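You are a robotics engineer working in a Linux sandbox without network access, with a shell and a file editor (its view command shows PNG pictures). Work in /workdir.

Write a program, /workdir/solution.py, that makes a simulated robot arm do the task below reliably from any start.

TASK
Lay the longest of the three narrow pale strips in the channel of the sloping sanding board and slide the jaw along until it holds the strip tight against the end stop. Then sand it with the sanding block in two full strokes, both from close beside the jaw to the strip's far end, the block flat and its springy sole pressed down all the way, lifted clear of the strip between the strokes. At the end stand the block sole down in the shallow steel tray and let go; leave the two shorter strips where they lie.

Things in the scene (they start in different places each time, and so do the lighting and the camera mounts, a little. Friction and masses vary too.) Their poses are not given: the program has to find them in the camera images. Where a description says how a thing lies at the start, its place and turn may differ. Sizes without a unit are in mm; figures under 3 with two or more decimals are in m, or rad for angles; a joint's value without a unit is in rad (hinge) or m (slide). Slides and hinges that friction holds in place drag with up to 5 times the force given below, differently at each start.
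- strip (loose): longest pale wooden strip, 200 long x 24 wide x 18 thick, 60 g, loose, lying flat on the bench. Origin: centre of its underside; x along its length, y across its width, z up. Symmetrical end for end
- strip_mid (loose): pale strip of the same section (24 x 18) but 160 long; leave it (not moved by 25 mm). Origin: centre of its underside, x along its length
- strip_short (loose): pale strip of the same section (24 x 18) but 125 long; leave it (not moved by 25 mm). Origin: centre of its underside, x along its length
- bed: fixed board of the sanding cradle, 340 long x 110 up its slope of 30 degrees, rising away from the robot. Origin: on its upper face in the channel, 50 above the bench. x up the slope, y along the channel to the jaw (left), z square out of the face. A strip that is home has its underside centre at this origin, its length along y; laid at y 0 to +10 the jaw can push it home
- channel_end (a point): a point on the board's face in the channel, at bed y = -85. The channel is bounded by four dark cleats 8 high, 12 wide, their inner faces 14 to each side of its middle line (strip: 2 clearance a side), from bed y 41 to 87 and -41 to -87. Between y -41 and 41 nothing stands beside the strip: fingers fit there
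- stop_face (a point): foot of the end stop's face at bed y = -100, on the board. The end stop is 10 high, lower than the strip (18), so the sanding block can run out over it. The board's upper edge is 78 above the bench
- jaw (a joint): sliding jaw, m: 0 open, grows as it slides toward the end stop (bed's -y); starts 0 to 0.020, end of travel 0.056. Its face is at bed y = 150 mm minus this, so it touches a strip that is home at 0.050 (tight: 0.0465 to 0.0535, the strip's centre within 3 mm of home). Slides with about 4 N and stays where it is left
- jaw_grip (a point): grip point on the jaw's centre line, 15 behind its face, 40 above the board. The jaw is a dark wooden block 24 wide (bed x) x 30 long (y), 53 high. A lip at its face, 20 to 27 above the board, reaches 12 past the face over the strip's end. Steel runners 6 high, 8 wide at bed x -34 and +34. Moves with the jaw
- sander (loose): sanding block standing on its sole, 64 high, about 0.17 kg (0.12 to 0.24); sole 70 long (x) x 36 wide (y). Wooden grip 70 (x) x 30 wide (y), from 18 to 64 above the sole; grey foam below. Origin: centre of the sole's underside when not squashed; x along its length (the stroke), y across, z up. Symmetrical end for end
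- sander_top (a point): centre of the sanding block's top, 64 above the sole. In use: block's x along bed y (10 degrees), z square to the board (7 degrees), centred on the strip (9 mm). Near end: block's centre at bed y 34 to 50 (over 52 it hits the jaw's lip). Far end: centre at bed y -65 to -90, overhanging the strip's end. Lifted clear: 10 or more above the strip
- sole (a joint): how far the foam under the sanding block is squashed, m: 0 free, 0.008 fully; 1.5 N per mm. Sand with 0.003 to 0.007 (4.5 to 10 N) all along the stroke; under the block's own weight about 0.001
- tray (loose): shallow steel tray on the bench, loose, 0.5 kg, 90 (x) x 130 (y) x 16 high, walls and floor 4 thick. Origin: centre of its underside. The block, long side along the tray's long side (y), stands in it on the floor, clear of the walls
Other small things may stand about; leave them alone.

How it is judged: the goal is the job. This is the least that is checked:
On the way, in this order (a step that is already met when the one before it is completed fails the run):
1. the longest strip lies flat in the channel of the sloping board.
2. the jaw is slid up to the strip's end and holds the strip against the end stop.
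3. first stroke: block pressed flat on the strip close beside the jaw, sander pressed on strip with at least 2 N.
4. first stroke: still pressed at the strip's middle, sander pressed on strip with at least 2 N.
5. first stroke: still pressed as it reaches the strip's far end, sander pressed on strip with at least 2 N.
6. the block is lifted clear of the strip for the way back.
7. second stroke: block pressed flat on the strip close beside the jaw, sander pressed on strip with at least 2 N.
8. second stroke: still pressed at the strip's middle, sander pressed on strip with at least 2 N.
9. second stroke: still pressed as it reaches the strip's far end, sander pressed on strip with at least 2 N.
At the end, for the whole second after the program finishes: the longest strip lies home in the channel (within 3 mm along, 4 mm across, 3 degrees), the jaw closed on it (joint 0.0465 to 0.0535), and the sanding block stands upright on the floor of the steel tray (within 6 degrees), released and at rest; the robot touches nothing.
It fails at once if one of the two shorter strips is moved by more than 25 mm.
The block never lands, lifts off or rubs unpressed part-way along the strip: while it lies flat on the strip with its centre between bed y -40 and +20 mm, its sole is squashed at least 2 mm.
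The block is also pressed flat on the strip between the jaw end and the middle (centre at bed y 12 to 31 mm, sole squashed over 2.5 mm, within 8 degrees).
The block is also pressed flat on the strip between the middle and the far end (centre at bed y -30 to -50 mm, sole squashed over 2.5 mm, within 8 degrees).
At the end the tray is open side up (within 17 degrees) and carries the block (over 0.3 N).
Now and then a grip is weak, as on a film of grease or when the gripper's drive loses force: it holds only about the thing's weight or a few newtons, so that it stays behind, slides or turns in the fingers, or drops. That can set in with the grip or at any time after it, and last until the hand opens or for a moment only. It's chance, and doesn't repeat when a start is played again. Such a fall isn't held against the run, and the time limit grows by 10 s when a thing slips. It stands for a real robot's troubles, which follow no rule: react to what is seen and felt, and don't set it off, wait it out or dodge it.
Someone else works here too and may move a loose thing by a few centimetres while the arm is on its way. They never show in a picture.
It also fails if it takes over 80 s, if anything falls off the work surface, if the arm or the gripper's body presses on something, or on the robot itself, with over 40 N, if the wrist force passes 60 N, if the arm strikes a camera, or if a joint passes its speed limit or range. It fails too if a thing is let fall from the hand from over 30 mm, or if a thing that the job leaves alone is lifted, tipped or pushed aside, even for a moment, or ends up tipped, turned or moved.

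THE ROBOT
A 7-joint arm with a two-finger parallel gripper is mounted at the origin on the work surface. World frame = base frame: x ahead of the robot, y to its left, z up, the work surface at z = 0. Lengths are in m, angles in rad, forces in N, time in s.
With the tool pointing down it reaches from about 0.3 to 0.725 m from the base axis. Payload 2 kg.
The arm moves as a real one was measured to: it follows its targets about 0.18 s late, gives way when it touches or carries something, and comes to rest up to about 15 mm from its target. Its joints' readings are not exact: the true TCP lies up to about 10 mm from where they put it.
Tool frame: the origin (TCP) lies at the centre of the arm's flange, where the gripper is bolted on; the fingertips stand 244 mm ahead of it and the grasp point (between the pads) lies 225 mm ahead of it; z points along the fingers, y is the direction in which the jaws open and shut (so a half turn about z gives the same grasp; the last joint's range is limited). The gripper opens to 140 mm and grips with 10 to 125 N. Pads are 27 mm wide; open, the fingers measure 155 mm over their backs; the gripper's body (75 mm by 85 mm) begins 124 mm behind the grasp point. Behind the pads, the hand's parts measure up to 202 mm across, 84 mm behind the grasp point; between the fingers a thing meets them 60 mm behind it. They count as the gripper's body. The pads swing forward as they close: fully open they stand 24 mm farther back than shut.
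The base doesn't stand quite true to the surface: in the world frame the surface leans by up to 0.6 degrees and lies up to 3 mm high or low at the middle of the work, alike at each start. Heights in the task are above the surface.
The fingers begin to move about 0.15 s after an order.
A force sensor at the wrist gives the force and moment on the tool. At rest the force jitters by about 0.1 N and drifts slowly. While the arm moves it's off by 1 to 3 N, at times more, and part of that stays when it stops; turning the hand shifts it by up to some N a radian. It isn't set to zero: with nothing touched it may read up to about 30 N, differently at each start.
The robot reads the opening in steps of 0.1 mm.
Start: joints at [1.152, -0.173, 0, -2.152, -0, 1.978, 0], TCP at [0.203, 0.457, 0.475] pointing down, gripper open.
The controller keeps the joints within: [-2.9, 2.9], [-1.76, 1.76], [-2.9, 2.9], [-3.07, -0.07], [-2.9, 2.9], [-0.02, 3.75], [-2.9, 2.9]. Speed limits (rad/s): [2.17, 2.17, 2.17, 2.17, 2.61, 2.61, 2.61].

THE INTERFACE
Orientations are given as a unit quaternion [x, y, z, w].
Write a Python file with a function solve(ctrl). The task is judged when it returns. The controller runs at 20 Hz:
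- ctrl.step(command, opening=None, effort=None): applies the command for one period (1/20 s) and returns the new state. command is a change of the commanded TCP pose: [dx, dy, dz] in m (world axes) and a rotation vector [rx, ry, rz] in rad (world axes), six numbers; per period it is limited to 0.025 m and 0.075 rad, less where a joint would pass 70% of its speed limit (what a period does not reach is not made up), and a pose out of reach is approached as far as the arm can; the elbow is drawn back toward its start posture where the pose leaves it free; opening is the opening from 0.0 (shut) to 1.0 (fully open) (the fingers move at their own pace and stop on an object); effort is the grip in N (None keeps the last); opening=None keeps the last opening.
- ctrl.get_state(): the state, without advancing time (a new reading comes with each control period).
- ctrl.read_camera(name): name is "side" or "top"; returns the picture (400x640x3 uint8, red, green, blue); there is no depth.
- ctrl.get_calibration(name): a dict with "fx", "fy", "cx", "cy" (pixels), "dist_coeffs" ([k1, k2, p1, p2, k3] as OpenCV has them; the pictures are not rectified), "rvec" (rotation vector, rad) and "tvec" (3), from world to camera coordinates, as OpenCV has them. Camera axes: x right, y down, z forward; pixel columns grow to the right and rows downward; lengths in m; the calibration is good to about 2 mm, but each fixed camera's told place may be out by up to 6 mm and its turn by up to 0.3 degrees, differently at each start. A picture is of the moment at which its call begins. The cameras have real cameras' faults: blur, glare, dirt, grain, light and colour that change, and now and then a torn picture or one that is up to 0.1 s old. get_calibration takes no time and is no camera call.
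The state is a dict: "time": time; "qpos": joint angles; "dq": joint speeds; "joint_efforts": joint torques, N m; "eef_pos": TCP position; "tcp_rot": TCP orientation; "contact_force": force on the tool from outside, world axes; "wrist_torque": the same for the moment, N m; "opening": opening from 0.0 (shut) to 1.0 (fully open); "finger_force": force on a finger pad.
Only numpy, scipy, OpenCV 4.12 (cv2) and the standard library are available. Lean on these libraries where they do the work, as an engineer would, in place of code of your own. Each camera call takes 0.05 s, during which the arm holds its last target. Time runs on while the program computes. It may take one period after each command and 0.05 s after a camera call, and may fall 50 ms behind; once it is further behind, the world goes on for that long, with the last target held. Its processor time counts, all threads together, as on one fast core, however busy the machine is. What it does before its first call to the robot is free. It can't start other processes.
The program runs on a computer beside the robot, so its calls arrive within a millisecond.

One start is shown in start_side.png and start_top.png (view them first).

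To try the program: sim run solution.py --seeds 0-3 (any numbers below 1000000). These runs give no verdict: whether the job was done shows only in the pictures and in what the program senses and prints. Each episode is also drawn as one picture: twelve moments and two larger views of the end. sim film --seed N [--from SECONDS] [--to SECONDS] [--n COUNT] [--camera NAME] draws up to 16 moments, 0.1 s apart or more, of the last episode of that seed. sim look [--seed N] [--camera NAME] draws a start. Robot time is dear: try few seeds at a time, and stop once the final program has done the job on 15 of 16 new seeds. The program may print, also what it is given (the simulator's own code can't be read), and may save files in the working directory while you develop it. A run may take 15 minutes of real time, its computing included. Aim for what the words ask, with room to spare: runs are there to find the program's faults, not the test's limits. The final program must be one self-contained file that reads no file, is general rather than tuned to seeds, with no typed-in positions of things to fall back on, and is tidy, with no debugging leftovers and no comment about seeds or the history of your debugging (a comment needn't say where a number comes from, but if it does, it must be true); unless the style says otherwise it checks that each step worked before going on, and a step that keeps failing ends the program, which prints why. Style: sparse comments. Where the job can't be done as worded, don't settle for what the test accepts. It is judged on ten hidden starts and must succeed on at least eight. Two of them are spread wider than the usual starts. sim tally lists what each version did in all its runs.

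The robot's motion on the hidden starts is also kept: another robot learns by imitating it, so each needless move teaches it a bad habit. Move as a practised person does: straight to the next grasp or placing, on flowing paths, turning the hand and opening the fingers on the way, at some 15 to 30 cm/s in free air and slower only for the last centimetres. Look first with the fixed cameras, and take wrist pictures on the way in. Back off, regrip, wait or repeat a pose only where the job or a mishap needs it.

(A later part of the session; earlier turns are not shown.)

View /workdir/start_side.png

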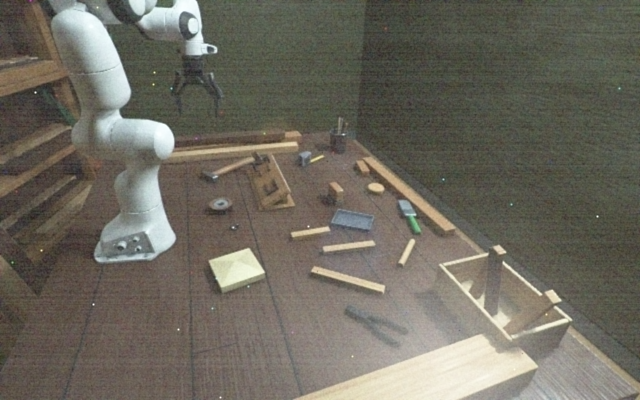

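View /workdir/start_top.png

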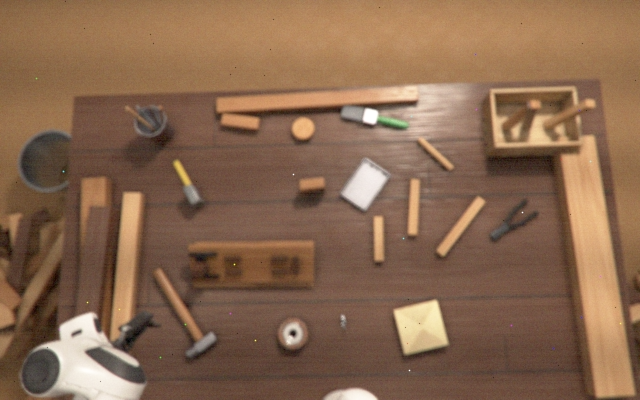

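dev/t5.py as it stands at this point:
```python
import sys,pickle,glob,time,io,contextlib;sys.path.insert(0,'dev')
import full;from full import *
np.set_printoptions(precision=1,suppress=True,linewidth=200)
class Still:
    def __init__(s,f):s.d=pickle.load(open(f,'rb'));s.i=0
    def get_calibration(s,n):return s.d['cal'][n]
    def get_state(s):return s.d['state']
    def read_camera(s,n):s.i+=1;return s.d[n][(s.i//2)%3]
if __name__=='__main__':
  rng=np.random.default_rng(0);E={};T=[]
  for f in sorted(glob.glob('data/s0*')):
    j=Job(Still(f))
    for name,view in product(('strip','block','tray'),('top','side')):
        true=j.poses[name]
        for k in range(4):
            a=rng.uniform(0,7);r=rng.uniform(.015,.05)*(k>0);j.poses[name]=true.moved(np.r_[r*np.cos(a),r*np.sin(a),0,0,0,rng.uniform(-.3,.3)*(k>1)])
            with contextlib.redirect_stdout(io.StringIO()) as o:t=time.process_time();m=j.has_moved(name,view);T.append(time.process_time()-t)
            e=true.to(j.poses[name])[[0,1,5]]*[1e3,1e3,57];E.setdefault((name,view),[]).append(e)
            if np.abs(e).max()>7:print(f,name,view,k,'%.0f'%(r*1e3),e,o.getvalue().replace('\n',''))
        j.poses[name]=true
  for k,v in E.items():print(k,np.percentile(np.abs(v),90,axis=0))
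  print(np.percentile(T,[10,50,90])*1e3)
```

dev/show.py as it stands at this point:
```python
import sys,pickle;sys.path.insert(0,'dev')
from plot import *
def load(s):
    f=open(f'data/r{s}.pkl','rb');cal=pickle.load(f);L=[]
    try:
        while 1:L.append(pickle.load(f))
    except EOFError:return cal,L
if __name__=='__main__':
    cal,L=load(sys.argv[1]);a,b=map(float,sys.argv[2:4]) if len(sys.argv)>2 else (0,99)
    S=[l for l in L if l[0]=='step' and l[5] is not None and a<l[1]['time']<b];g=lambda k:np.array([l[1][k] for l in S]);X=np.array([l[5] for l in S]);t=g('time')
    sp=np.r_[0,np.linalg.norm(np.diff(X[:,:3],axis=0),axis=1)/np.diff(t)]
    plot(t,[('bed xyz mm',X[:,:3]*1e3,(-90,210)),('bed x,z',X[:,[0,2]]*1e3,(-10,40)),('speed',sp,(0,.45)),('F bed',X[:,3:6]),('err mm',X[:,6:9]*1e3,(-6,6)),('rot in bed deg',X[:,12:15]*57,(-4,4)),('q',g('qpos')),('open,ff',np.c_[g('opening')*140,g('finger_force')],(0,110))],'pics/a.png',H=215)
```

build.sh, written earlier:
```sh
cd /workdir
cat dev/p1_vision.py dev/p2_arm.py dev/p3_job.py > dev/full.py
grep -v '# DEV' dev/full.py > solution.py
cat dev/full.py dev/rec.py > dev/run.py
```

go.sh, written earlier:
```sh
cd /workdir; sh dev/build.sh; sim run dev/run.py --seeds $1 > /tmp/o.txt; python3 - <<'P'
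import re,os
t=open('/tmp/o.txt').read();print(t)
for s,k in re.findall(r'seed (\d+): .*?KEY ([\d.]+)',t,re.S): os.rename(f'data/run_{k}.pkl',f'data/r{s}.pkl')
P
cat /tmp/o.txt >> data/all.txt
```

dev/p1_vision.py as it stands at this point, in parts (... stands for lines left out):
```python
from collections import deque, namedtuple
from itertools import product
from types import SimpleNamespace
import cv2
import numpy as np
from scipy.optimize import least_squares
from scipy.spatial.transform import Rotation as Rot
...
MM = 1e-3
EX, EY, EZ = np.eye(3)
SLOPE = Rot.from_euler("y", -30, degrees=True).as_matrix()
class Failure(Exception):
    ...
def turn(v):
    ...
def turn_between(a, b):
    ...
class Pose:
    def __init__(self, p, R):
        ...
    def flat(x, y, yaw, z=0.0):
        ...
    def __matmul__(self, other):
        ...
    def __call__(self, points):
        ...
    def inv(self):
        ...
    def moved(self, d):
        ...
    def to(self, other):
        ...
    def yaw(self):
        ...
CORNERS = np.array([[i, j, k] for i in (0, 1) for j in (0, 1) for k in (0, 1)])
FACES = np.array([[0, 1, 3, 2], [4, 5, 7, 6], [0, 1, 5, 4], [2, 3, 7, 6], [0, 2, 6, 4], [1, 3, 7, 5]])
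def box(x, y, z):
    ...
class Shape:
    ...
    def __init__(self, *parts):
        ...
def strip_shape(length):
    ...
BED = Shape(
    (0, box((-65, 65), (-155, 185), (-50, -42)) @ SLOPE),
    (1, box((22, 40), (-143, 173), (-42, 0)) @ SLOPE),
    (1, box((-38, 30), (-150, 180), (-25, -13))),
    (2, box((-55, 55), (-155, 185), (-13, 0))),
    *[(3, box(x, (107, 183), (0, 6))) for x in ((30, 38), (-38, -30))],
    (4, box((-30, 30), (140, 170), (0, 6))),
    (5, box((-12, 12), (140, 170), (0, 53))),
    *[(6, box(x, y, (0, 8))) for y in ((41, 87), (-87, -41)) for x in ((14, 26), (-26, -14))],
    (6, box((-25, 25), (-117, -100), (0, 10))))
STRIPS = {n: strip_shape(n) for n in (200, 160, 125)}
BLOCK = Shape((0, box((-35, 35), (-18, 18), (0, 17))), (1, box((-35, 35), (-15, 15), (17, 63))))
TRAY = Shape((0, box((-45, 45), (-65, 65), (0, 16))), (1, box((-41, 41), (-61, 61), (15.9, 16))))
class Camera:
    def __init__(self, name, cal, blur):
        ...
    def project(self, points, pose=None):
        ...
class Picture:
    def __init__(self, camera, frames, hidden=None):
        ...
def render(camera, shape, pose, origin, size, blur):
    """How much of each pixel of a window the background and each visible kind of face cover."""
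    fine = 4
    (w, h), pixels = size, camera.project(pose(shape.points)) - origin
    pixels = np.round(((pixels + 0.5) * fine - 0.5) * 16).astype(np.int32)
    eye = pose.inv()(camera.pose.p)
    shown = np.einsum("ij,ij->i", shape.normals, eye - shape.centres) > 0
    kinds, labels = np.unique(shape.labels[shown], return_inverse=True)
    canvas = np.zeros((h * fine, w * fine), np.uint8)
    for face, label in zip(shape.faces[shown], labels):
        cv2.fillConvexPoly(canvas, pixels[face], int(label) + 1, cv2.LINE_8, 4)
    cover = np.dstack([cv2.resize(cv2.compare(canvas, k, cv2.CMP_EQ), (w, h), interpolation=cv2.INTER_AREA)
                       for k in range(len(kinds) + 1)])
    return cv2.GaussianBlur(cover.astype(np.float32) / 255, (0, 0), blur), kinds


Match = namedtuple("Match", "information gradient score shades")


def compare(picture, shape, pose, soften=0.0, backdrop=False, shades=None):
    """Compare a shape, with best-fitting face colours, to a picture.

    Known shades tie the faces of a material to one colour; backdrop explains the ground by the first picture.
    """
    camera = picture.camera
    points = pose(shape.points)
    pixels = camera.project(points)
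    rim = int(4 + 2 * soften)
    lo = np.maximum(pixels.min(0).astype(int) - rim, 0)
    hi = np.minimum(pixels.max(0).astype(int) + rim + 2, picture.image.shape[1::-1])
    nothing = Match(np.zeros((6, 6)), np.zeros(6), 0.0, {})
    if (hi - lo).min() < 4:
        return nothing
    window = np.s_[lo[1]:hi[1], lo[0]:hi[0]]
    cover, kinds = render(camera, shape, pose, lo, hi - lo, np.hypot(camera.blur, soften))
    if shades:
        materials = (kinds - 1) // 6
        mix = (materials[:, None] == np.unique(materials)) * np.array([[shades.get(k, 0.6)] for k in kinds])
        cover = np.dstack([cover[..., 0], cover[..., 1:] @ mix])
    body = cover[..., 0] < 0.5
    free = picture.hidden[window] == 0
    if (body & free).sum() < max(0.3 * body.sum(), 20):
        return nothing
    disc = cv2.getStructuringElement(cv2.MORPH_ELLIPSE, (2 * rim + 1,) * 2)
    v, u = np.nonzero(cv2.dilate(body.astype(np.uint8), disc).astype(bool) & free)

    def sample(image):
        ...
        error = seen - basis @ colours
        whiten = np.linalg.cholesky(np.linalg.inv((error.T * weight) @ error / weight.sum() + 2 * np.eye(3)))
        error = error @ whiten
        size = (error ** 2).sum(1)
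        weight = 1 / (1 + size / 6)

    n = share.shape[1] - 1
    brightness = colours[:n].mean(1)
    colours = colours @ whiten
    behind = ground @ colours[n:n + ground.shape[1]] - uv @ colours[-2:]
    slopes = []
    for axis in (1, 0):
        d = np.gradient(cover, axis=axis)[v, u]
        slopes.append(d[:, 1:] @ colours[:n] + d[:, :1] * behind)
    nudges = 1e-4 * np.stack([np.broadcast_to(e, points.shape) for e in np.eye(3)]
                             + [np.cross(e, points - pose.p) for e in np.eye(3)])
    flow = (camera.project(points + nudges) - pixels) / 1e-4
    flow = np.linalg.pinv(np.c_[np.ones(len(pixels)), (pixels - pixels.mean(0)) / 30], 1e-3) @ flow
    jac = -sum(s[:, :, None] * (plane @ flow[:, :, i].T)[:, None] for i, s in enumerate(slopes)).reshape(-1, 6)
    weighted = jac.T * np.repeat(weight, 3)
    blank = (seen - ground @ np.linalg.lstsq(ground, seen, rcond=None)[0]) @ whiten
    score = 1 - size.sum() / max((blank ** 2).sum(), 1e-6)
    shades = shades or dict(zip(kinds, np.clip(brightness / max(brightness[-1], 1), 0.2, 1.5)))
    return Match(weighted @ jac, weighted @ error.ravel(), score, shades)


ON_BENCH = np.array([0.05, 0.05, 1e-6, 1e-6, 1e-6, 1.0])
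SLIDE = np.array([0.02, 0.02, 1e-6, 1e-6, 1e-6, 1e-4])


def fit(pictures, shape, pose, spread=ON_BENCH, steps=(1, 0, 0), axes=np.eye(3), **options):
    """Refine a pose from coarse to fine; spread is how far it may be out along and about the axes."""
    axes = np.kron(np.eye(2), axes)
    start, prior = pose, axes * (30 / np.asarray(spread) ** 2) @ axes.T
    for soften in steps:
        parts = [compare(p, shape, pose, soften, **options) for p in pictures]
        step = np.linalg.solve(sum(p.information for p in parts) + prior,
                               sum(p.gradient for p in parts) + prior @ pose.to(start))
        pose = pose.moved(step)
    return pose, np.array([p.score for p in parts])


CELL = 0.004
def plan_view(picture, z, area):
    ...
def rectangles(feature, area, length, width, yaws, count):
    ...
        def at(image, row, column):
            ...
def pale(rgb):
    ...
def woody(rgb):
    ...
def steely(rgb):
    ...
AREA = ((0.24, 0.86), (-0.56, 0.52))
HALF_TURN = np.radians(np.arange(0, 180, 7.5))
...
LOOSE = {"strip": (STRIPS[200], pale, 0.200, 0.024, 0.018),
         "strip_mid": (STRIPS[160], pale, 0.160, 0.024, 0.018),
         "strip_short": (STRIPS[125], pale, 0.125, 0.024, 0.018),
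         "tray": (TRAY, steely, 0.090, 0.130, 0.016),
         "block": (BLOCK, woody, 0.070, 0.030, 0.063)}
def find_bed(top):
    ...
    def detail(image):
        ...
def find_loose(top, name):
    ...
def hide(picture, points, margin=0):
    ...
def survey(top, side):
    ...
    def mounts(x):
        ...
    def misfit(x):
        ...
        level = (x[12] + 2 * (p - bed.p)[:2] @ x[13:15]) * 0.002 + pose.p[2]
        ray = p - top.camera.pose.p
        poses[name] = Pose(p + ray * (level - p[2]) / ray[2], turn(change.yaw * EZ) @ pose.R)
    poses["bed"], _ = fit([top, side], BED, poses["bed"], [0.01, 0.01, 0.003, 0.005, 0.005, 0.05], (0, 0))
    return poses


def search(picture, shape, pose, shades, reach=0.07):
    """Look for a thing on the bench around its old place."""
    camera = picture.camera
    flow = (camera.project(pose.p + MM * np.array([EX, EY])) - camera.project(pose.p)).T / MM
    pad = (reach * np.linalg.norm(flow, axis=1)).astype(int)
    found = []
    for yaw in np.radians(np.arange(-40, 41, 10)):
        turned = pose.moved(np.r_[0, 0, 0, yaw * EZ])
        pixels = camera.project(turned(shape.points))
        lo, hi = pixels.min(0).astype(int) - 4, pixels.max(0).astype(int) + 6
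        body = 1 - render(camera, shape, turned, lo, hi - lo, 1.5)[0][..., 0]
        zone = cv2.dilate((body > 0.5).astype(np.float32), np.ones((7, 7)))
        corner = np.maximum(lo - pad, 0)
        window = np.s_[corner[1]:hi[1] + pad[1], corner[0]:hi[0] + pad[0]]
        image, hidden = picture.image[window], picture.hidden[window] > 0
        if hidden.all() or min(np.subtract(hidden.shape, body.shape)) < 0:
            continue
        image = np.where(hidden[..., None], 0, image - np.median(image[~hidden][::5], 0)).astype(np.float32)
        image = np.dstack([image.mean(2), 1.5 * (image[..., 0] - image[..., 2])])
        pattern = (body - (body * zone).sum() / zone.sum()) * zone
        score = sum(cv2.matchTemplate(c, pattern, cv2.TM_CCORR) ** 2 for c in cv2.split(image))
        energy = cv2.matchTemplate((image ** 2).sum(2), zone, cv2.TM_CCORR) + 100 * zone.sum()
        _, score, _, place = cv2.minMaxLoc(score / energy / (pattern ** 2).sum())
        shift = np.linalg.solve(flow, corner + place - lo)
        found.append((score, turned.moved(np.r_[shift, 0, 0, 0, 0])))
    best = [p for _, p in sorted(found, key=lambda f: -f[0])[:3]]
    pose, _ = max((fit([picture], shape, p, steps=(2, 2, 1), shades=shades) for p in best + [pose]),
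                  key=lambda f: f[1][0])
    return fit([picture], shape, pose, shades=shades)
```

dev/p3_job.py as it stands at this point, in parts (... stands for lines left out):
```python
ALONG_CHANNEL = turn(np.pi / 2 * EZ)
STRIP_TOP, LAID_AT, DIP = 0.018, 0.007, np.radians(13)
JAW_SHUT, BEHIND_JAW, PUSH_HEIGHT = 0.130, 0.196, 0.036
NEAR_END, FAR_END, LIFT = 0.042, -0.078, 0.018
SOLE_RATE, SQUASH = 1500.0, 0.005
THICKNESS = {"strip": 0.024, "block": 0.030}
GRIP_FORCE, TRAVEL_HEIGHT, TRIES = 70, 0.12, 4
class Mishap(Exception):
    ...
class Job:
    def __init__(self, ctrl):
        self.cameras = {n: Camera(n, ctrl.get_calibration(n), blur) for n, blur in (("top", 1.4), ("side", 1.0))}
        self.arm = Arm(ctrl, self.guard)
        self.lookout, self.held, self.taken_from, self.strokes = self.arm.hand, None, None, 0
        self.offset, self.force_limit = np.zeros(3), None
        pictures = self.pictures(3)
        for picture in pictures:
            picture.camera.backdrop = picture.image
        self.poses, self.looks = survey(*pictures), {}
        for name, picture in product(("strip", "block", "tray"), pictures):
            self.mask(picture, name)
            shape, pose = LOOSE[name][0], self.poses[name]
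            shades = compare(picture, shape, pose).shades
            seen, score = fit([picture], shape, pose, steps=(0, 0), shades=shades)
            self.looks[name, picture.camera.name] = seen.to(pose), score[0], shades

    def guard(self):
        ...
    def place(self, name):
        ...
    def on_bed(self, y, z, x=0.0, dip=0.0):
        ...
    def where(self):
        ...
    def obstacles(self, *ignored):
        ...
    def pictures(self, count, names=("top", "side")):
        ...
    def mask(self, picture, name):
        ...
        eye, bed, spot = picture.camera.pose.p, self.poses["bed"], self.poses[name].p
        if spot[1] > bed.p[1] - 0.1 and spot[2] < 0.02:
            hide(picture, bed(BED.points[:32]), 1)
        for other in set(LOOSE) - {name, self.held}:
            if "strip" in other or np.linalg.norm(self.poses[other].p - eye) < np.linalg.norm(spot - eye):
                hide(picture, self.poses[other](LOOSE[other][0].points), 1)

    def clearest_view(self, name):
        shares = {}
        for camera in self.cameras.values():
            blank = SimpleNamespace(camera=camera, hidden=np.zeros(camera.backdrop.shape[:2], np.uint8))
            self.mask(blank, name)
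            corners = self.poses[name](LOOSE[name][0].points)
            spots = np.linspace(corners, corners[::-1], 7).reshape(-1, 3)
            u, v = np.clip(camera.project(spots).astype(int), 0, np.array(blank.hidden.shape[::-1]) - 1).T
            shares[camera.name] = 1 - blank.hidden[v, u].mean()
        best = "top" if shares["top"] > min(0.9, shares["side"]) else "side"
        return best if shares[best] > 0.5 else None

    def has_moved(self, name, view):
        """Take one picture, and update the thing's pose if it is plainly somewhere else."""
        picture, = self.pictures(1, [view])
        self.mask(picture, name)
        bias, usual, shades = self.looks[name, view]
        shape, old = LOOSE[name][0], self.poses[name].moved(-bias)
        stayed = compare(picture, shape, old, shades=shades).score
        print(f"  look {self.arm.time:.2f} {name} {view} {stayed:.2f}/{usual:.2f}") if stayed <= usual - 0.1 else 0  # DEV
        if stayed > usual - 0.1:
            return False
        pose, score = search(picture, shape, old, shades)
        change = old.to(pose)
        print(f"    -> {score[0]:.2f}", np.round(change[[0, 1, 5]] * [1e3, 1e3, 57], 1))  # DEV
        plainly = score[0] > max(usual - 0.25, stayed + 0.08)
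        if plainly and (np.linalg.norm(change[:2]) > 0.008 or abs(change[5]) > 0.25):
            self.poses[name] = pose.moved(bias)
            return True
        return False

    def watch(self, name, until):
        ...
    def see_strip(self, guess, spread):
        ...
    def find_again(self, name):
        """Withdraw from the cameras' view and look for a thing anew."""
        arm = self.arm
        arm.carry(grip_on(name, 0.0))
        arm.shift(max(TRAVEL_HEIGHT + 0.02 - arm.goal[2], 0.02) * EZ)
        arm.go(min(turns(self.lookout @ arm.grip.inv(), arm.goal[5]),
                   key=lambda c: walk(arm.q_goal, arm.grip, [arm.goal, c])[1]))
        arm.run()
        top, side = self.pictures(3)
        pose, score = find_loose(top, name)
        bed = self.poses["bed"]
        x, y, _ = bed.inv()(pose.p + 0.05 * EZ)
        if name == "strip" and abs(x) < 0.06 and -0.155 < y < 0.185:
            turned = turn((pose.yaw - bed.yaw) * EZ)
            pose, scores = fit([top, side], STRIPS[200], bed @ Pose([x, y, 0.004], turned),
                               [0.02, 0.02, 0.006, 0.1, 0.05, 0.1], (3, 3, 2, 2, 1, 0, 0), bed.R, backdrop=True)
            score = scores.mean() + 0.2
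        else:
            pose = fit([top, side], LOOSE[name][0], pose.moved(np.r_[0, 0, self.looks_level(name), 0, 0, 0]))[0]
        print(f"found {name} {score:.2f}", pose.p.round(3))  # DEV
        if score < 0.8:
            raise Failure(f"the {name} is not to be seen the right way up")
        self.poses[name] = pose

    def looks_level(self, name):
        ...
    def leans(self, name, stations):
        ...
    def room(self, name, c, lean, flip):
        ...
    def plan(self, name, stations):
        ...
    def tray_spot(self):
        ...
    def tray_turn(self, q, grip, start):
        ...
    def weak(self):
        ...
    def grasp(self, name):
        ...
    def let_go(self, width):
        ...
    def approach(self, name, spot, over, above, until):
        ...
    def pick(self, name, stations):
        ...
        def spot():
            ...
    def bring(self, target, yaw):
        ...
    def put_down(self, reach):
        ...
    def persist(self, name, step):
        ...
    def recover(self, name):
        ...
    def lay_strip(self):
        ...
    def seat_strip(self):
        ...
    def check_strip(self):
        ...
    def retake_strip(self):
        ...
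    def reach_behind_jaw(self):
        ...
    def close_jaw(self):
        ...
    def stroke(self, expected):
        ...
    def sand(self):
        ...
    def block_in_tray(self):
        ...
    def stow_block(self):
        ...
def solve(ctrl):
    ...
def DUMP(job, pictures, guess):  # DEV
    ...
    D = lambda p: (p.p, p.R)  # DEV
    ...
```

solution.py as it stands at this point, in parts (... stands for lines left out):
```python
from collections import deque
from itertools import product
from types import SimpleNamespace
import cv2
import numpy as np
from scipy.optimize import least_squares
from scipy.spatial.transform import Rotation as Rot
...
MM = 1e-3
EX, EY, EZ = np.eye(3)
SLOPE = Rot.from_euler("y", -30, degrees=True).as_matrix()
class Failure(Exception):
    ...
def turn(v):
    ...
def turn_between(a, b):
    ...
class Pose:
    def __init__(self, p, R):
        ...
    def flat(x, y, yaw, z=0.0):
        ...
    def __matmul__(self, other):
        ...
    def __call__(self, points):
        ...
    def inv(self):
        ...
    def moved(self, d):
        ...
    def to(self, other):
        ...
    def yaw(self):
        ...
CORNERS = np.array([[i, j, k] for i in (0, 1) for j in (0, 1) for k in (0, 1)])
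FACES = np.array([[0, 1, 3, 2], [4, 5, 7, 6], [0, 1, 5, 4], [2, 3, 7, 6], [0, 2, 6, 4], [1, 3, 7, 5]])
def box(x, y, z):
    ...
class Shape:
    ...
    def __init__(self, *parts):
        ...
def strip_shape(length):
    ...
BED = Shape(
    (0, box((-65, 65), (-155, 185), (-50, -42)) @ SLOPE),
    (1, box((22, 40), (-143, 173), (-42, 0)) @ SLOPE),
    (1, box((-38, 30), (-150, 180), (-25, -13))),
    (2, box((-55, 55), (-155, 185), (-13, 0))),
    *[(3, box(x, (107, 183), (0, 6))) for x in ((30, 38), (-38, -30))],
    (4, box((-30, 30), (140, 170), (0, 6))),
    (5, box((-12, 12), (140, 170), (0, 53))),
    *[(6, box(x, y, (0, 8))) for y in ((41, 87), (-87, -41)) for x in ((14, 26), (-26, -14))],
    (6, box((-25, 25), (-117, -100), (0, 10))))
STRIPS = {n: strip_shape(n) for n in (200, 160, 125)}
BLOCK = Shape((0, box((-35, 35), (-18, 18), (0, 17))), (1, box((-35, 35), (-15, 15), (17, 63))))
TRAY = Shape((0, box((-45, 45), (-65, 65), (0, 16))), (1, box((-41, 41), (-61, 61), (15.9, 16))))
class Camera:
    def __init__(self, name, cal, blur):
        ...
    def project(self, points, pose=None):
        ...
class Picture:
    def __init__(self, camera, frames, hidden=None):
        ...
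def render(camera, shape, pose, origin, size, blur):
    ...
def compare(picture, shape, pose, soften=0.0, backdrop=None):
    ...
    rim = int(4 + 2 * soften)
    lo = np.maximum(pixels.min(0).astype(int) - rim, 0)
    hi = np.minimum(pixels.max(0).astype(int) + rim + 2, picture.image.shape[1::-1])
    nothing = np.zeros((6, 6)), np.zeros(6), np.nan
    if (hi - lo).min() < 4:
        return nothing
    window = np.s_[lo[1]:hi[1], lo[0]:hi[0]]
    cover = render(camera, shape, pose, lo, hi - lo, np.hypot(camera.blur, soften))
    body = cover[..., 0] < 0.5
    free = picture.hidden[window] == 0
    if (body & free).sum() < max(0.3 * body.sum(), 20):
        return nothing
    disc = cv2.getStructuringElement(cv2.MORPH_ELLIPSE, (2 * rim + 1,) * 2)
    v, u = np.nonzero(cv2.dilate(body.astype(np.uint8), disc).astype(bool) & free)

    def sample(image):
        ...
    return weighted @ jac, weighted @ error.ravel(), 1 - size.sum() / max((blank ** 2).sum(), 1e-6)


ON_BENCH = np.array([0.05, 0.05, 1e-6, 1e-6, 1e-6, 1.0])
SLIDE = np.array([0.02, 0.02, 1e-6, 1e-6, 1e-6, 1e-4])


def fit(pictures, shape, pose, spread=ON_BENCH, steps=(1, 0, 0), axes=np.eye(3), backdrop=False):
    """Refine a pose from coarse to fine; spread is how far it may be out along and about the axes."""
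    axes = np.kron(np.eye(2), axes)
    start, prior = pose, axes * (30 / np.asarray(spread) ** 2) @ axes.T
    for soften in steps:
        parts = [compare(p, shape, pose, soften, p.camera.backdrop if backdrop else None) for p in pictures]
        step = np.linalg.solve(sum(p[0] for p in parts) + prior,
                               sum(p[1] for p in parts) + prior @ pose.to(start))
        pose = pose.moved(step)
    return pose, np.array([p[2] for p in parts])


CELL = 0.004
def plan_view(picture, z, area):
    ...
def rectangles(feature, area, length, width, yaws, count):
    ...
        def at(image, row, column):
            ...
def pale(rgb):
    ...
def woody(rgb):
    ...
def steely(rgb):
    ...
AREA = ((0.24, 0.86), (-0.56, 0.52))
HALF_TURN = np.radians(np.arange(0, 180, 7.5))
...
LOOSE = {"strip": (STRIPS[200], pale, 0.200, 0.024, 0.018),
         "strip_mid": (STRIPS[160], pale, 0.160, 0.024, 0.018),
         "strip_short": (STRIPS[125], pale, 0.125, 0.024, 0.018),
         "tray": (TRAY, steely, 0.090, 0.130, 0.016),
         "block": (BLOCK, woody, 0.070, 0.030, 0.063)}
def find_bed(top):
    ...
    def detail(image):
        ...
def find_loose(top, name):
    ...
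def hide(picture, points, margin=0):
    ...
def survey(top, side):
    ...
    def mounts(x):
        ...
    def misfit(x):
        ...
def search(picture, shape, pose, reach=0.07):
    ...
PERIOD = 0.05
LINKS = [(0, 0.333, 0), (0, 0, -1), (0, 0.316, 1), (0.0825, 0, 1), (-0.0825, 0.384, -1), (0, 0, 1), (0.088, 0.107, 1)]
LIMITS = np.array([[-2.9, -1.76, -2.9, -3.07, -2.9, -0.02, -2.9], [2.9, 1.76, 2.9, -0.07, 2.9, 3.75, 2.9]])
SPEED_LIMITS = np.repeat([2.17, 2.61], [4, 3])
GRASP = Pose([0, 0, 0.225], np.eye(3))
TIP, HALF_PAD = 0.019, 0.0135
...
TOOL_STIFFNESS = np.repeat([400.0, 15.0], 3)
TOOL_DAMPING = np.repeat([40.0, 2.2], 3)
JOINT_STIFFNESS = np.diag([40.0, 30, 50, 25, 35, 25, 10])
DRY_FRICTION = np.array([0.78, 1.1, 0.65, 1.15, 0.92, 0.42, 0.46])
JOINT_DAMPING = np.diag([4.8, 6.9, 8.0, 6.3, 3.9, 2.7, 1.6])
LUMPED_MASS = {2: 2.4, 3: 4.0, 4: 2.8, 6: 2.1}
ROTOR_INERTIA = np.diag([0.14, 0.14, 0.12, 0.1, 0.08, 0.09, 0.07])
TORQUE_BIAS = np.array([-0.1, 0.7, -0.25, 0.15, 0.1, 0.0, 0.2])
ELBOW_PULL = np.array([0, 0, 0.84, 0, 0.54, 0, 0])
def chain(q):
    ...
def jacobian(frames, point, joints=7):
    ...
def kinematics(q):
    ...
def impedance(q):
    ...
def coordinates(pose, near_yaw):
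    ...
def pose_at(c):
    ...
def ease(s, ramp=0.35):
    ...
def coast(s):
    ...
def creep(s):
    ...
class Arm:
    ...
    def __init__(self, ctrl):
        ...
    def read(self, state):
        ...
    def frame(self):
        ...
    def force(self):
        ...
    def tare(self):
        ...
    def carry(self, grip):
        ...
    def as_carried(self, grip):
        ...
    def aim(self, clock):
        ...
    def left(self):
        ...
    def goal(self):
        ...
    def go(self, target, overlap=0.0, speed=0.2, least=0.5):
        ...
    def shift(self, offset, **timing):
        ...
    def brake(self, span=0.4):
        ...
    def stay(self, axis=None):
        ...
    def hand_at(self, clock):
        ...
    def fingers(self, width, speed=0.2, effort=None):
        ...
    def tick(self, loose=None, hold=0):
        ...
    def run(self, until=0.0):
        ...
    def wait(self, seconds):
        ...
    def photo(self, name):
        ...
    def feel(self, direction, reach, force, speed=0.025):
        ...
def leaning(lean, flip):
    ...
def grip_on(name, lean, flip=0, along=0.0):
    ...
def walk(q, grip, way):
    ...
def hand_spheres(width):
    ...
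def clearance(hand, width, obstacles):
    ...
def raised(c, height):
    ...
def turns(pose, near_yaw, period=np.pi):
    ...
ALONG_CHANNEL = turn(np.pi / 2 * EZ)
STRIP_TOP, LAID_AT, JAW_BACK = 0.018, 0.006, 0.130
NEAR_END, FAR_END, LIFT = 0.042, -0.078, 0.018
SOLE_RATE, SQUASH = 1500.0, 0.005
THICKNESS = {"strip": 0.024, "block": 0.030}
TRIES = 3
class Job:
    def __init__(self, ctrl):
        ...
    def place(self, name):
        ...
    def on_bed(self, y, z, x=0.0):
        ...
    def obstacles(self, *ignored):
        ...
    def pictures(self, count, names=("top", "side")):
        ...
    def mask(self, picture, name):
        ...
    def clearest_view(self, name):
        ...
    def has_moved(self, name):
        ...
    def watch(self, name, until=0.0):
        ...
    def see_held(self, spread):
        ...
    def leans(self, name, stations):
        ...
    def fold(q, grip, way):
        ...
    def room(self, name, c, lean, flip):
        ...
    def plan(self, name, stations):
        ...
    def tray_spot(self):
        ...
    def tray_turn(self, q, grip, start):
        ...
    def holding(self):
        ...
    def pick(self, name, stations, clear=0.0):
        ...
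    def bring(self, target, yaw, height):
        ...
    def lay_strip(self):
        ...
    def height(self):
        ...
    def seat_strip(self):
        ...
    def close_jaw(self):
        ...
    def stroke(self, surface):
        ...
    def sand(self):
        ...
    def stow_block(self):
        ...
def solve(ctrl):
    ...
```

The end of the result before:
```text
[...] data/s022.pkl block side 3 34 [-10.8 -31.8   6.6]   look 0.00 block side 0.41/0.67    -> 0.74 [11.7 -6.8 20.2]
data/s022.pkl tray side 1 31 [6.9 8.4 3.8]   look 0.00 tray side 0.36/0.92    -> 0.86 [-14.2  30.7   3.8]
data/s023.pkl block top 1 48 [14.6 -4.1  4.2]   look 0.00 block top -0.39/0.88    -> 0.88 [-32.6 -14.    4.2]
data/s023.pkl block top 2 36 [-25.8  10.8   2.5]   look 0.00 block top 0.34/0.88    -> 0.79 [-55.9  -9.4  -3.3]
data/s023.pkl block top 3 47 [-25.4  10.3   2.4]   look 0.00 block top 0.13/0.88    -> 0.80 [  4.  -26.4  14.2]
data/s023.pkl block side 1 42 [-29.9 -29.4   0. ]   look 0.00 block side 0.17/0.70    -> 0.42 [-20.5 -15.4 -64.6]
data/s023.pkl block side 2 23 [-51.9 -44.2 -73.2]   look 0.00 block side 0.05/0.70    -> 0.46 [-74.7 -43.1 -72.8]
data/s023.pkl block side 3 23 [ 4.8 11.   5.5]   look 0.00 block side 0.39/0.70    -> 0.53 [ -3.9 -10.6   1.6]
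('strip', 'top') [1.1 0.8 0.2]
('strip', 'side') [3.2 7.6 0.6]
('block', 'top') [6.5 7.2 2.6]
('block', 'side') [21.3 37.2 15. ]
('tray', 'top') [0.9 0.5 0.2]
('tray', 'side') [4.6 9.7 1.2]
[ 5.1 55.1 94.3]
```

```bash
cd /workdir; python3 - <<'E'
s=open('dev/p1_vision.py').read()
def rep(a,b):
    global s
    assert a in s,a
    s=s.replace(a,b)
rep(", (0, 0), blur), kinds",", (0, 0), blur)")
rep(", backdrop=False, shades=None):",", backdrop=False):")
rep("Known shades tie the faces of a material to one colour; backdrop explains the ground by the first picture.","With backdrop, the ground around it is explained by the camera's first picture.\n    The score is the share of the contrast that the shape accounts for.")
rep("0.0, {})","0.0)");rep(" score shades"," score")
a=s.index("    cover, kinds =");b=s.index("    body = cover[..., 0] < 0.5")
s=s[:a]+"    cover = render(camera, shape, pose, lo, hi - lo, np.hypot(camera.blur, soften))\n"+s[b:]
rep("    brightness = colours[:n].mean(1)\n","")
rep("    shades = shades or dict(zip(kinds, np.clip(brightness / max(brightness[-1], 1), 0.2, 1.5)))\n","");rep(", score, shades)",", score)")
rep("**options):","backdrop=False):");rep("**options)","backdrop)")
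s=s[:s.index("def search(")]+'''def texture(image, hidden):
    """Local brightness and colour contrast, little affected by the lighting; zero where hidden."""
    red, green, blue = cv2.split(np.log(image + 15))
    free = (hidden == 0).astype(np.float32)[..., None]
    values = np.dstack([(red + green + blue) / 3, 2.5 * (red - blue)]) * free
    around = cv2.blur(values, (15, 15)) / (cv2.blur(free, (15, 15))[..., None] + 1e-3)
    return (values - around) * free, free[..., 0]


class Look:
    """How a thing on the bench appears to one camera, for following it when it is moved."""

    def __init__(self, picture, shape, pose):
        self.camera, self.shape = picture.camera, shape
        self.pixels = self.camera.project(pose(shape.points))
        self.texture, free = texture(picture.image, picture.hidden)
        zone = np.zeros_like(free)
        cv2.fillConvexPoly(zone, cv2.convexHull(self.pixels.round().astype(np.int32)), 1.0)
        self.zone = cv2.dilate(zone, np.ones((5, 5))) * free

    def match(self, picture, pose, reach, yaws=(0.0,)):
        """The best correlation within reach of a pose, and the pose at which it is found."""
        project, points = self.camera.project, self.shape.points
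        middle = pose(points.mean(0))
        flow = (project(middle + MM * np.array([EX, EY])) - project(middle)).T / MM
        pad = np.ceil(reach * np.linalg.norm(flow, axis=1)).astype(int)
        poses = [pose.moved(np.r_[0, 0, 0, yaw * EZ]) for yaw in yaws]
        outlines = np.array([project(p(points)) for p in poses])
        lo, hi = outlines.min((0, 1)).astype(int) - 4, outlines.max((0, 1)).astype(int) + 6
        corner = np.maximum(lo - pad - 7, 0)
        window = np.s_[corner[1]:hi[1] + pad[1] + 7, corner[0]:hi[0] + pad[0] + 7]
        seen, free = texture(picture.image[window], picture.hidden[window])
        best = (0.0, pose)
        if min(free.shape[::-1] - (hi - lo)) < 3:
            return best
        for turned, outline in zip(poses, outlines):
            warp = np.linalg.lstsq(np.c_[self.pixels, np.ones(len(points))], outline - lo, rcond=None)[0].T
            zone, pattern = (cv2.warpAffine(a, warp, tuple(hi - lo)) for a in (self.zone, self.texture))
            power = (pattern ** 2).sum(2) * zone
            cross, own, other = (cv2.matchTemplate(a, b, cv2.TM_CCORR) for a, b in (
                (seen, pattern * zone[..., None]), (free, power), ((seen ** 2).sum(2), zone)))
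            score = cross / np.sqrt(np.maximum(own, 0.5 * power.sum()) * np.maximum(other, 0.2 * own) + 1e-6)
            v, u = np.indices(score.shape) + (corner - lo)[::-1, None, None]
            allowed = (np.abs(u) <= pad[0]) & (np.abs(v) <= pad[1])
            allowed[[0, -1]] = allowed[:, [0, -1]] = False
            i, j = np.unravel_index(np.where(allowed, score, -1).argmax(), score.shape)
            if allowed[i, j] and score[i, j] > best[0]:
                lines = score[i, j - 1:j + 2], score[i - 1:i + 2, j]
                fine = np.clip([(c - a) / max(4 * b - 2 * a - 2 * c, 1e-6) for a, b, c in lines], -0.5, 0.5)
                shift = np.linalg.solve(flow, fine + [u[i, j], v[i, j]])
                best = (score[i, j], turned.moved(np.r_[shift, 0, 0, 0, 0]))
        return best
'''
open('dev/p1_vision.py','w').write(s)
s=open('dev/p3_job.py').read()
a=s.index("        for name, picture in product(");b=s.index("    def guard")
s=s[:a]+'''        for name in ("strip", "block", "tray"):
            self.memorise(name, pictures)

'''+s[b:]
a=s.index("        bias, usual, shades =");b=s.index("    def watch")
s=s[:a]+'''        look, old = self.looks[name, view], self.poses[name]
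        stayed, _ = look.match(picture, old, 0.002)
        print(f"  look {self.arm.time:.2f} {name} {view} {stayed:.2f}") if stayed <= 0.9 else 0  # DEV
        if stayed > 0.9:
            return False
        _, pose = look.match(picture, old, 0.07, np.radians([-30, -20, -10, 0, 10, 20, 30]))
        score, pose = look.match(picture, pose, 0.004, np.radians([-6, -3, 0, 3, 6]))
        change = old.to(pose)
        print(f"    -> {score:.2f}", np.round(change[[0, 1, 5]] * [1e3, 1e3, 57], 1))  # DEV
        if score > max(0.6, stayed + 0.08) and (np.linalg.norm(change[:2]) > 0.008 or abs(change[5]) > 0.25):
            self.poses[name] = pose
            return True
        return False

'''+s[b:]
rep("    def clearest_view(",'''    def memorise(self, name, pictures):
        for picture in pictures:
            self.mask(picture, name)
            self.looks[name, picture.camera.name] = Look(picture, LOOSE[name][0], self.poses[name])

    def clearest_view(''')
rep("        self.poses[name] = pose\n\n    def looks_level","        self.poses[name] = pose\n        self.memorise(name, (top, side))\n\n    def looks_level")
open('dev/p3_job.py','w').write(s)
E
sh dev/build.sh; OPENBLAS_NUM_THREADS=1 python3 dev/t5.py | tail -30
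cat > dev/t6.py <<'E'
import sys;sys.path.insert(0,'dev')
from t5 import *;from show import load
for seed in sys.argv[1:]:
    cal,L=load(seed);C=[l for l in L if l[0]=='cam'];c=Still.__new__(Still);c.i=-1
    c.d=dict(cal=cal,state=[l for l in L if l[0]=='state'][0][1],**{n:[l[1] for l in C[:6] if l[2]==n] for n in cal});j=Job(c);print('seed',seed);k=0;ph=0
    for i,l in enumerate(L[:-2]):
        if l[0]!='cam':
            j.arm.read(l[1]);sq=l[1]['finger_force']>40
            if sq!=ph%2 and ph<3 and not(ph==1 and j.arm.opening<.03):ph+=1
        elif j.arm.time>1 and L[i-1][0]=='step' and L[i+2][0]=='step':
            j.pictures=lambda *a:[Picture(j.cameras[l[2]],[l[1]])];j.has_moved(['strip','strip','block','tray'][ph],l[2])
E
python3 dev/t6.py 0 1 2 3 4
```

```text
data/s005.pkl block top 1 44 [-43.5  -5.5   0. ]   look 0.00 block top 0.02    -> 0.05 [-6.4 -6.3  3. ]
data/s015.pkl strip side 2 32 [ 7.2 79.   0.5]   look 0.00 strip side 0.00    -> 0.81 [27.5 54.4 13.9]
data/s019.pkl block side 2 48 [1.1 1.1 7.4]   look 0.00 block side 0.00    -> 0.97 [45.8 19.7 -6. ]
('strip', 'top') [0.8 1.  1.2]
('strip', 'side') [1.1 1.5 1. ]
('block', 'top') [0.4 0.3 1.3]
('block', 'side') [0.3 0.6 1.2]
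('tray', 'top') [0.2 0.1 1.3]
('tray', 'side') [0.4 0.5 1. ]
[ 5.2 28.2 49.7]
seed 0
  look 15.45 block top 0.90
    -> 0.91 [-1.1 -0.1  0. ]
seed 1
  look 33.80 tray side 0.80
    -> 0.81 [-2.6  0.2  0. ]
  look 34.15 tray side 0.78
    -> 0.79 [-3.  -0.2  0. ]
seed 2
  look 5.37 strip side 0.79
    -> 0.95 [16.2 -8.6  0. ]
  look 19.23 block top 0.78
    -> 0.78 [-0.3  0.2  0. ]
  look 19.52 block top 0.83
    -> 0.83 [ 0.4 -0.4  0. ]
  look 19.82 block top 0.79
    -> 0.80 [-0.5 -1.1  3. ]
  look 20.12 block top 0.84
    -> 0.85 [-0.2  0.6  0. ]
  look 20.43 block top 0.85
    -> 0.86 [-0.4 -0.4  0. ]
  look 20.73 block top 0.80
    -> 0.81 [ 1.1 -0.5  0. ]
  look 20.82 block top 0.81
    -> 0.81 [-0.1 -1.1  3. ]
  look 21.12 block top 0.78
    -> 0.79 [ 0.8 -0.   0. ]
seed 3
  look 4.30 strip side 0.00
    -> 0.93 [-14.5  19.3   0. ]
  look 36.06 tray top 0.41
    -> 0.44 [3.  3.8 4. ]
seed 4
  look 19.27 block side 0.78
    -> 0.79 [0.1 0.7 3. ]
  look 19.57 block side 0.82
    -> 0.82 [-0.   1.1  0. ]
  look 34.17 tray side 0.89
    -> 0.90 [-0.8  0.9  0. ]
  look 34.87 tray side 0.88
    -> 0.89 [0.8 0.6 0. ]
  look 35.57 tray side 0.90
    -> 0.90 [ 0.9 -0.8 -3. ]
  look 35.92 tray side 0.88
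    -> 0.88 [0.3 0.7 0. ]
  look 36.62 tray side 0.87
    -> 0.88 [ 0.5 -0.1 -3. ]
  look 36.97 tray side 0.90
    -> 0.90 [-0.8 -1.1  0. ]
/workdir/dev/full.py:413: RuntimeWarning: invalid value encountered in sqrt
  score = cross / np.sqrt(np.maximum(own, 0.5 * power.sum()) * np.maximum(other, 0.2 * own) + 1e-6)
/workdir/dev/full.py:413: RuntimeWarning: invalid value encountered in sqrt
  score = cross / np.sqrt(np.maximum(own, 0.5 * power.sum()) * np.maximum(other, 0.2 * own) + 1e-6)
```

```bash
cd /workdir; python3 - <<'E'
s=open('dev/p1_vision.py').read()
s=s.replace("score = cross / np.sqrt(np.maximum(own, 0.5 * power.sum()) * np.maximum(other, 0.2 * own) + 1e-6)","own = np.maximum(own, 0.5 * power.sum() + 1e-6)\n            score = cross / np.sqrt(own * np.maximum(other, 0.2 * own))")
open('dev/p1_vision.py','w').write(s)
s=open('dev/p3_job.py').read()
a=s.index('        print(f"  look');b=s.index("    def watch")
s=s[:a]+'''        score, pose = look.match(picture, old, 0.05)
        if score < 0.75:
            score, pose = look.match(picture, old, 0.07, np.radians([-30, -20, -10, 0, 10, 20, 30]))
        change = old.to(pose)
        print(f"  look {self.arm.time:.2f} {name} {view} {stayed:.2f} -> {score:.2f}", np.round(change[[0, 1, 5]] * [1e3, 1e3, 57], 1)) if stayed < 0.75 or score > stayed + 0.02 else 0  # DEV
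        if score < max(0.6, stayed + 0.03) or np.linalg.norm(change[:2]) < 0.007 and abs(change[5]) < 0.25:
            return False
        self.poses[name] = look.match(picture, pose, 0.004, np.radians([-6, -3, 0, 3, 6]))[1]
        return True

'''+s[b:]
open('dev/p3_job.py','w').write(s)
E
sh dev/go.sh 2-7
```

```text
seed 2: ran (40.54 s, 0.69 s of it while the program computed)
  peaks (forces smoothed over 0.04 s; joint_speed as a share of its limit): {'wrist_N': 23.96, 'joint_speed': 0.51}; upsets: ['strip was moved 19 mm at 4.6 s']
  printed:
    KEY 1.3380
    plan 0.30 strip [[4.68, 0.35, 0.0, -1.17, 1.49], [6.55, 0.35, 1.0, -1.18, -1.65]]
      look 4.88 strip side 0.81 -> 0.96 [15.1 -8.6  0. ]
    touch [ 0.8  0.  -2.3]
    grasp 7.93 19.7 69
    in hand [0.4 0.2 0.5]
    strip seen 16.18 0.93 [-3.3 -0.8 -0.4] [-0.   -0.24 -0.01]
    strip down 17.08 [-3.9  6.8  5.2]
    wall 18.13 True [-3.   6.9  5.4] [-5.7  1.7 13.6]
    check 20.08 0.92 [-1.5  5.5  0.2] [0.2 0.2]
    jaw end 22.08 y 131.7 push 20.3 drag 12.6
    plan 22.23 block [[7.34, 0.7, 0.0, 0.99, -1.08], [8.05, -0.87, 1.0, 0.97, -4.22]]
    grasp 25.59 28.4 68
    in hand [-0.1  0.2 -0.3]
    stroke 30.74 surface 19.7 19.7
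    stroke 34.64 surface 19.4 19.5
    tray 39.04 [-0.  -0.1 -1.7]
    block check [0.   0.89] [  1.   2.  -0.  -0.  -0. -82.]
seed 3: ran (58.55 s, 0.85 s of it while the program computed)
  peaks (forces smoothed over 0.04 s; joint_speed as a share of its limit): {'wrist_N': 20.88, 'joint_speed': 0.45}; upsets: ['strip was moved 25 mm at 3.6 s']
  printed:
    KEY 1.3844
    plan 0.30 strip [[3.53, 0.0, 0.0, -0.37, 0.81], [3.69, 0.0, 1.0, -3.51, 0.81]]
      look 3.72 strip top 0.00 -> 0.81 [-12.2  20.7   0. ]
    touch [ 0.4 -0.4 -1.9]
    grasp 7.12 19.9 70
    in hand [ 0.4 -0.1  1.4]
    strip seen 10.17 0.85 [-2.  -0.9 -0.6] [-0.   -0.6   0.03]
    strip down 11.02 [-2.3  8.3  5.9]
    wall 12.32 False [1.1 6.5 3.9] [-4.6  1.7 13.1]
    check 14.37 0.97 [-0.2  3.3  2.7] [ 0.5 -0.9]
    jaw end 16.22 y 133.4 push 15.6 drag 6.1
    plan 16.37 block [[9.57, 0.52, 0.0, -4.29, 4.27], [9.73, -0.52, 1.0, -4.29, 1.13]]
    grasp 23.67 28.0 69
    in hand [ 0.5 -0.5 -0.1]
    23.9 s: the grip on the block is weak
    found block 0.92 [ 0.709 -0.032 -0.001]
    plan 32.12 block [[8.59, 0.52, 0.0, -3.83, 4.27], [8.75, -0.52, 1.0, -3.83, 1.13]]
    grasp 38.60 28.0 69
    in hand [ 1.  -0.7  0.1]
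    stroke 48.35 surface 20.1 20.4
    stroke 52.15 surface 19.8 20.3
    tray 57.05 [0.8 0.2 0.1]
    block check [0.   0.92] [   2.    0.   -0.   -0.   -0. -105.]
seed 4: ran (47.7 s, 0.85 s of it while the program computed)
  peaks (forces smoothed over 0.04 s; joint_speed as a share of its limit): {'wrist_N': 18.21, 'joint_speed': 0.46}
  printed:
    KEY 1.3572
    plan 0.30 strip [[3.06, 0.0, 0.0, -0.5, 0.81], [3.81, 0.0, 1.0, -3.64, 0.81]]
    touch [ 0.4 -0.5 -0.6]
    grasp 6.32 19.9 70
    in hand [ 0.4 -0.4  1.1]
    6.8 s: the strip slipped from the fingers
    found strip 0.99 [ 0.454 -0.171 -0.001]
    plan 11.12 strip [[2.9, 0.0, 0.0, -0.5, 0.81], [3.89, 0.0, 1.0, -3.64, 0.81]]
    touch [ 0.1 -0.4  0.3]
    grasp 16.69 19.9 70
    in hand [ 0.2 -0.3  1. ]
    strip seen 19.84 0.78 [ 3.   0.4 -0.5] [-0.   -0.76 -0.05]
    strip down 20.69 [-2.6  8.   3.3]
    wall 21.79 True [0.1 7.2 3.4] [-4.3 -0.8 11.7]
    check 23.84 0.87 [-2.1  7.1 -0.6] [-0.5 -0.5]
    jaw end 25.69 y 133.9 push 14.6 drag 7.1
    plan 25.84 block [[6.23, 0.35, 0.0, -1.18, 1.15], [13.91, -0.0, 0.0, -1.13, 1.15]]
      look 28.25 block side 0.71 -> 0.72 [-1.8  2.3  9.9]
    grasp 29.45 27.9 69
    in hand [-0.5  1.  -0.1]
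    stroke 34.80 surface 19.9 20.1
    stroke 38.65 surface 19.3 19.8
    tray 46.20 [ 0.5  0.8 -1.1]
    block check [0.  0.8] [-2. -0. -0. -0.  0. 12.]
seed 5: ran (37.15 s, 0.75 s of it while the program computed)
  peaks (forces smoothed over 0.04 s; joint_speed as a share of its limit): {'wrist_N': 23.24, 'joint_speed': 0.53}
  printed:
    KEY 1.3712
    plan 0.30 strip [[4.03, 0.0, 0.0, -2.02, 2.38], [4.99, 0.0, 1.0, -2.02, -0.76]]
      look 3.75 strip top 0.68 -> 0.68 [-1.  -1.1  0. ]
    touch [ 0.1 -0.6 -1.4]
    grasp 7.25 19.9 70
    in hand [ 0.3 -0.1  1.2]
    strip seen 11.40 0.83 [-1.6  0.1 -0.2] [-0.   -0.68  0.05]
    strip down 12.35 [-3.5  7.7  2.9]
    wall 13.35 True [-1.   6.8  3.2] [-3.2 -0.9  9.1]
    check 15.40 0.89 [-0.8  4.3  2.1] [ 0.3 -0.2]
    jaw end 17.50 y 132.3 push 19.3 drag 12.2
    plan 17.65 block [[5.42, 0.17, 0.0, -0.09, 0.08], [7.43, -0.7, 1.0, -3.31, 0.08]]
    grasp 20.60 28.0 69
    in hand [ 0.4 -0.2 -0.2]
    stroke 26.20 surface 18.3 18.9
    stroke 30.15 surface 17.4 18.1
    tray 35.65 [ 0.2  1.4 -2.6]
    block check [0. 0.] [0. 0. 0. 0. 0. 0.]
seed 6: ran (36.29 s, 0.69 s of it while the program computed)
  peaks (forces smoothed over 0.04 s; joint_speed as a share of its limit): {'wrist_N': 23.85, 'joint_speed': 0.51}
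  printed:
    KEY 1.3267
    plan 0.30 strip [[3.42, 0.0, 0.0, -0.65, 1.04], [4.43, 0.0, 1.0, -3.8, 1.04]]
    touch [ 1.   0.5 -3. ]
    grasp 6.94 19.9 70
    in hand [0.4 0.3 1.2]
    strip seen 10.54 0.79 [ 0.5  0.2 -0.8] [-0.   -0.25 -0.03]
    strip down 11.59 [-1.1  8.8  0. ]
    wall 12.84 True [0.3 6.2 0.5] [-5.9 -0.1 13.5]
    check 14.84 0.93 [-1.8  1.8  0.2] [ 0.3 -0.5]
    jaw end 16.99 y 129.2 push 19.9 drag 12.4
    plan 17.14 block [[5.9, 0.52, 0.0, 1.06, -1.08], [31.09, -0.87, 1.0, 1.05, -4.22]]
      look 17.79 block top 0.73 -> 0.73 [ 0.  -0.5  0. ]
      look 18.24 block top 0.65 -> 0.66 [ 6.3 -2.5  9.9]
      look 18.69 block top 0.69 -> 0.69 [ 2.4 -0.8  0. ]
    grasp 20.64 28.1 70
    in hand [-0.2  0.7  0.1]
    stroke 26.24 surface 19.7 19.9
    stroke 30.14 surface 19.2 19.3
    tray 34.79 [ 0.2  0.4 -2.1]
    block check [0.   0.77] [ -0.  -1.  -0.  -0.  -0. -88.]
seed 7: ran (38.24 s, 0.64 s of it while the program computed)
  peaks (forces smoothed over 0.04 s; joint_speed as a share of its limit): {'wrist_N': 21.38, 'joint_speed': 0.55}
  printed:
    KEY 1.3394
    plan 0.30 strip [[5.04, 0.0, 1.0, -2.99, 0.2], [5.32, 0.0, 0.0, 0.15, 0.2]]
    touch [ 1.1  0.5 -1.6]
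    grasp 6.74 20.0 70
    in hand [0.1 0.4 0.2]
    strip seen 10.49 0.95 [-0.3  1.8 -0.3] [ 0.    0.05 -0.07]
    strip down 11.49 [-4.4  7.2 -1.7]
    wall 12.74 True [ 3.4  6.8 -1.6] [-4.2 -0.1 11.5]
    check 14.79 0.96 [-1.   4.4  1.7] [-0.1 -1. ]
    jaw end 16.79 y 134.0 push 17.7 drag 11.7
    plan 16.94 block [[6.7, 0.35, 0.0, 1.33, 1.83], [8.91, 0.35, 0.0, 4.48, -1.32]]
    grasp 21.49 27.9 69
    in hand [ 0.1  0.6 -0.3]
    stroke 27.29 surface 17.6 17.5
    stroke 31.14 surface 17.1 17.0
    tray 36.74 [-0.5  0.6 -0.6]
    block check [0.   0.83] [ 2.  1. -0.  0.  0.  9.]
seed 2 drawn, picture: /workdir/pics/film_41_2.png
seed 3 drawn, picture: /workdir/pics/film_41_3.png
seed 4 drawn, picture: /workdir/pics/film_41_4.png
seed 5 drawn, picture: /workdir/pics/film_41_5.png
seed 6 drawn, picture: /workdir/pics/film_41_6.png
seed 7 drawn, picture: /workdir/pics/film_41_7.png
6 run
```

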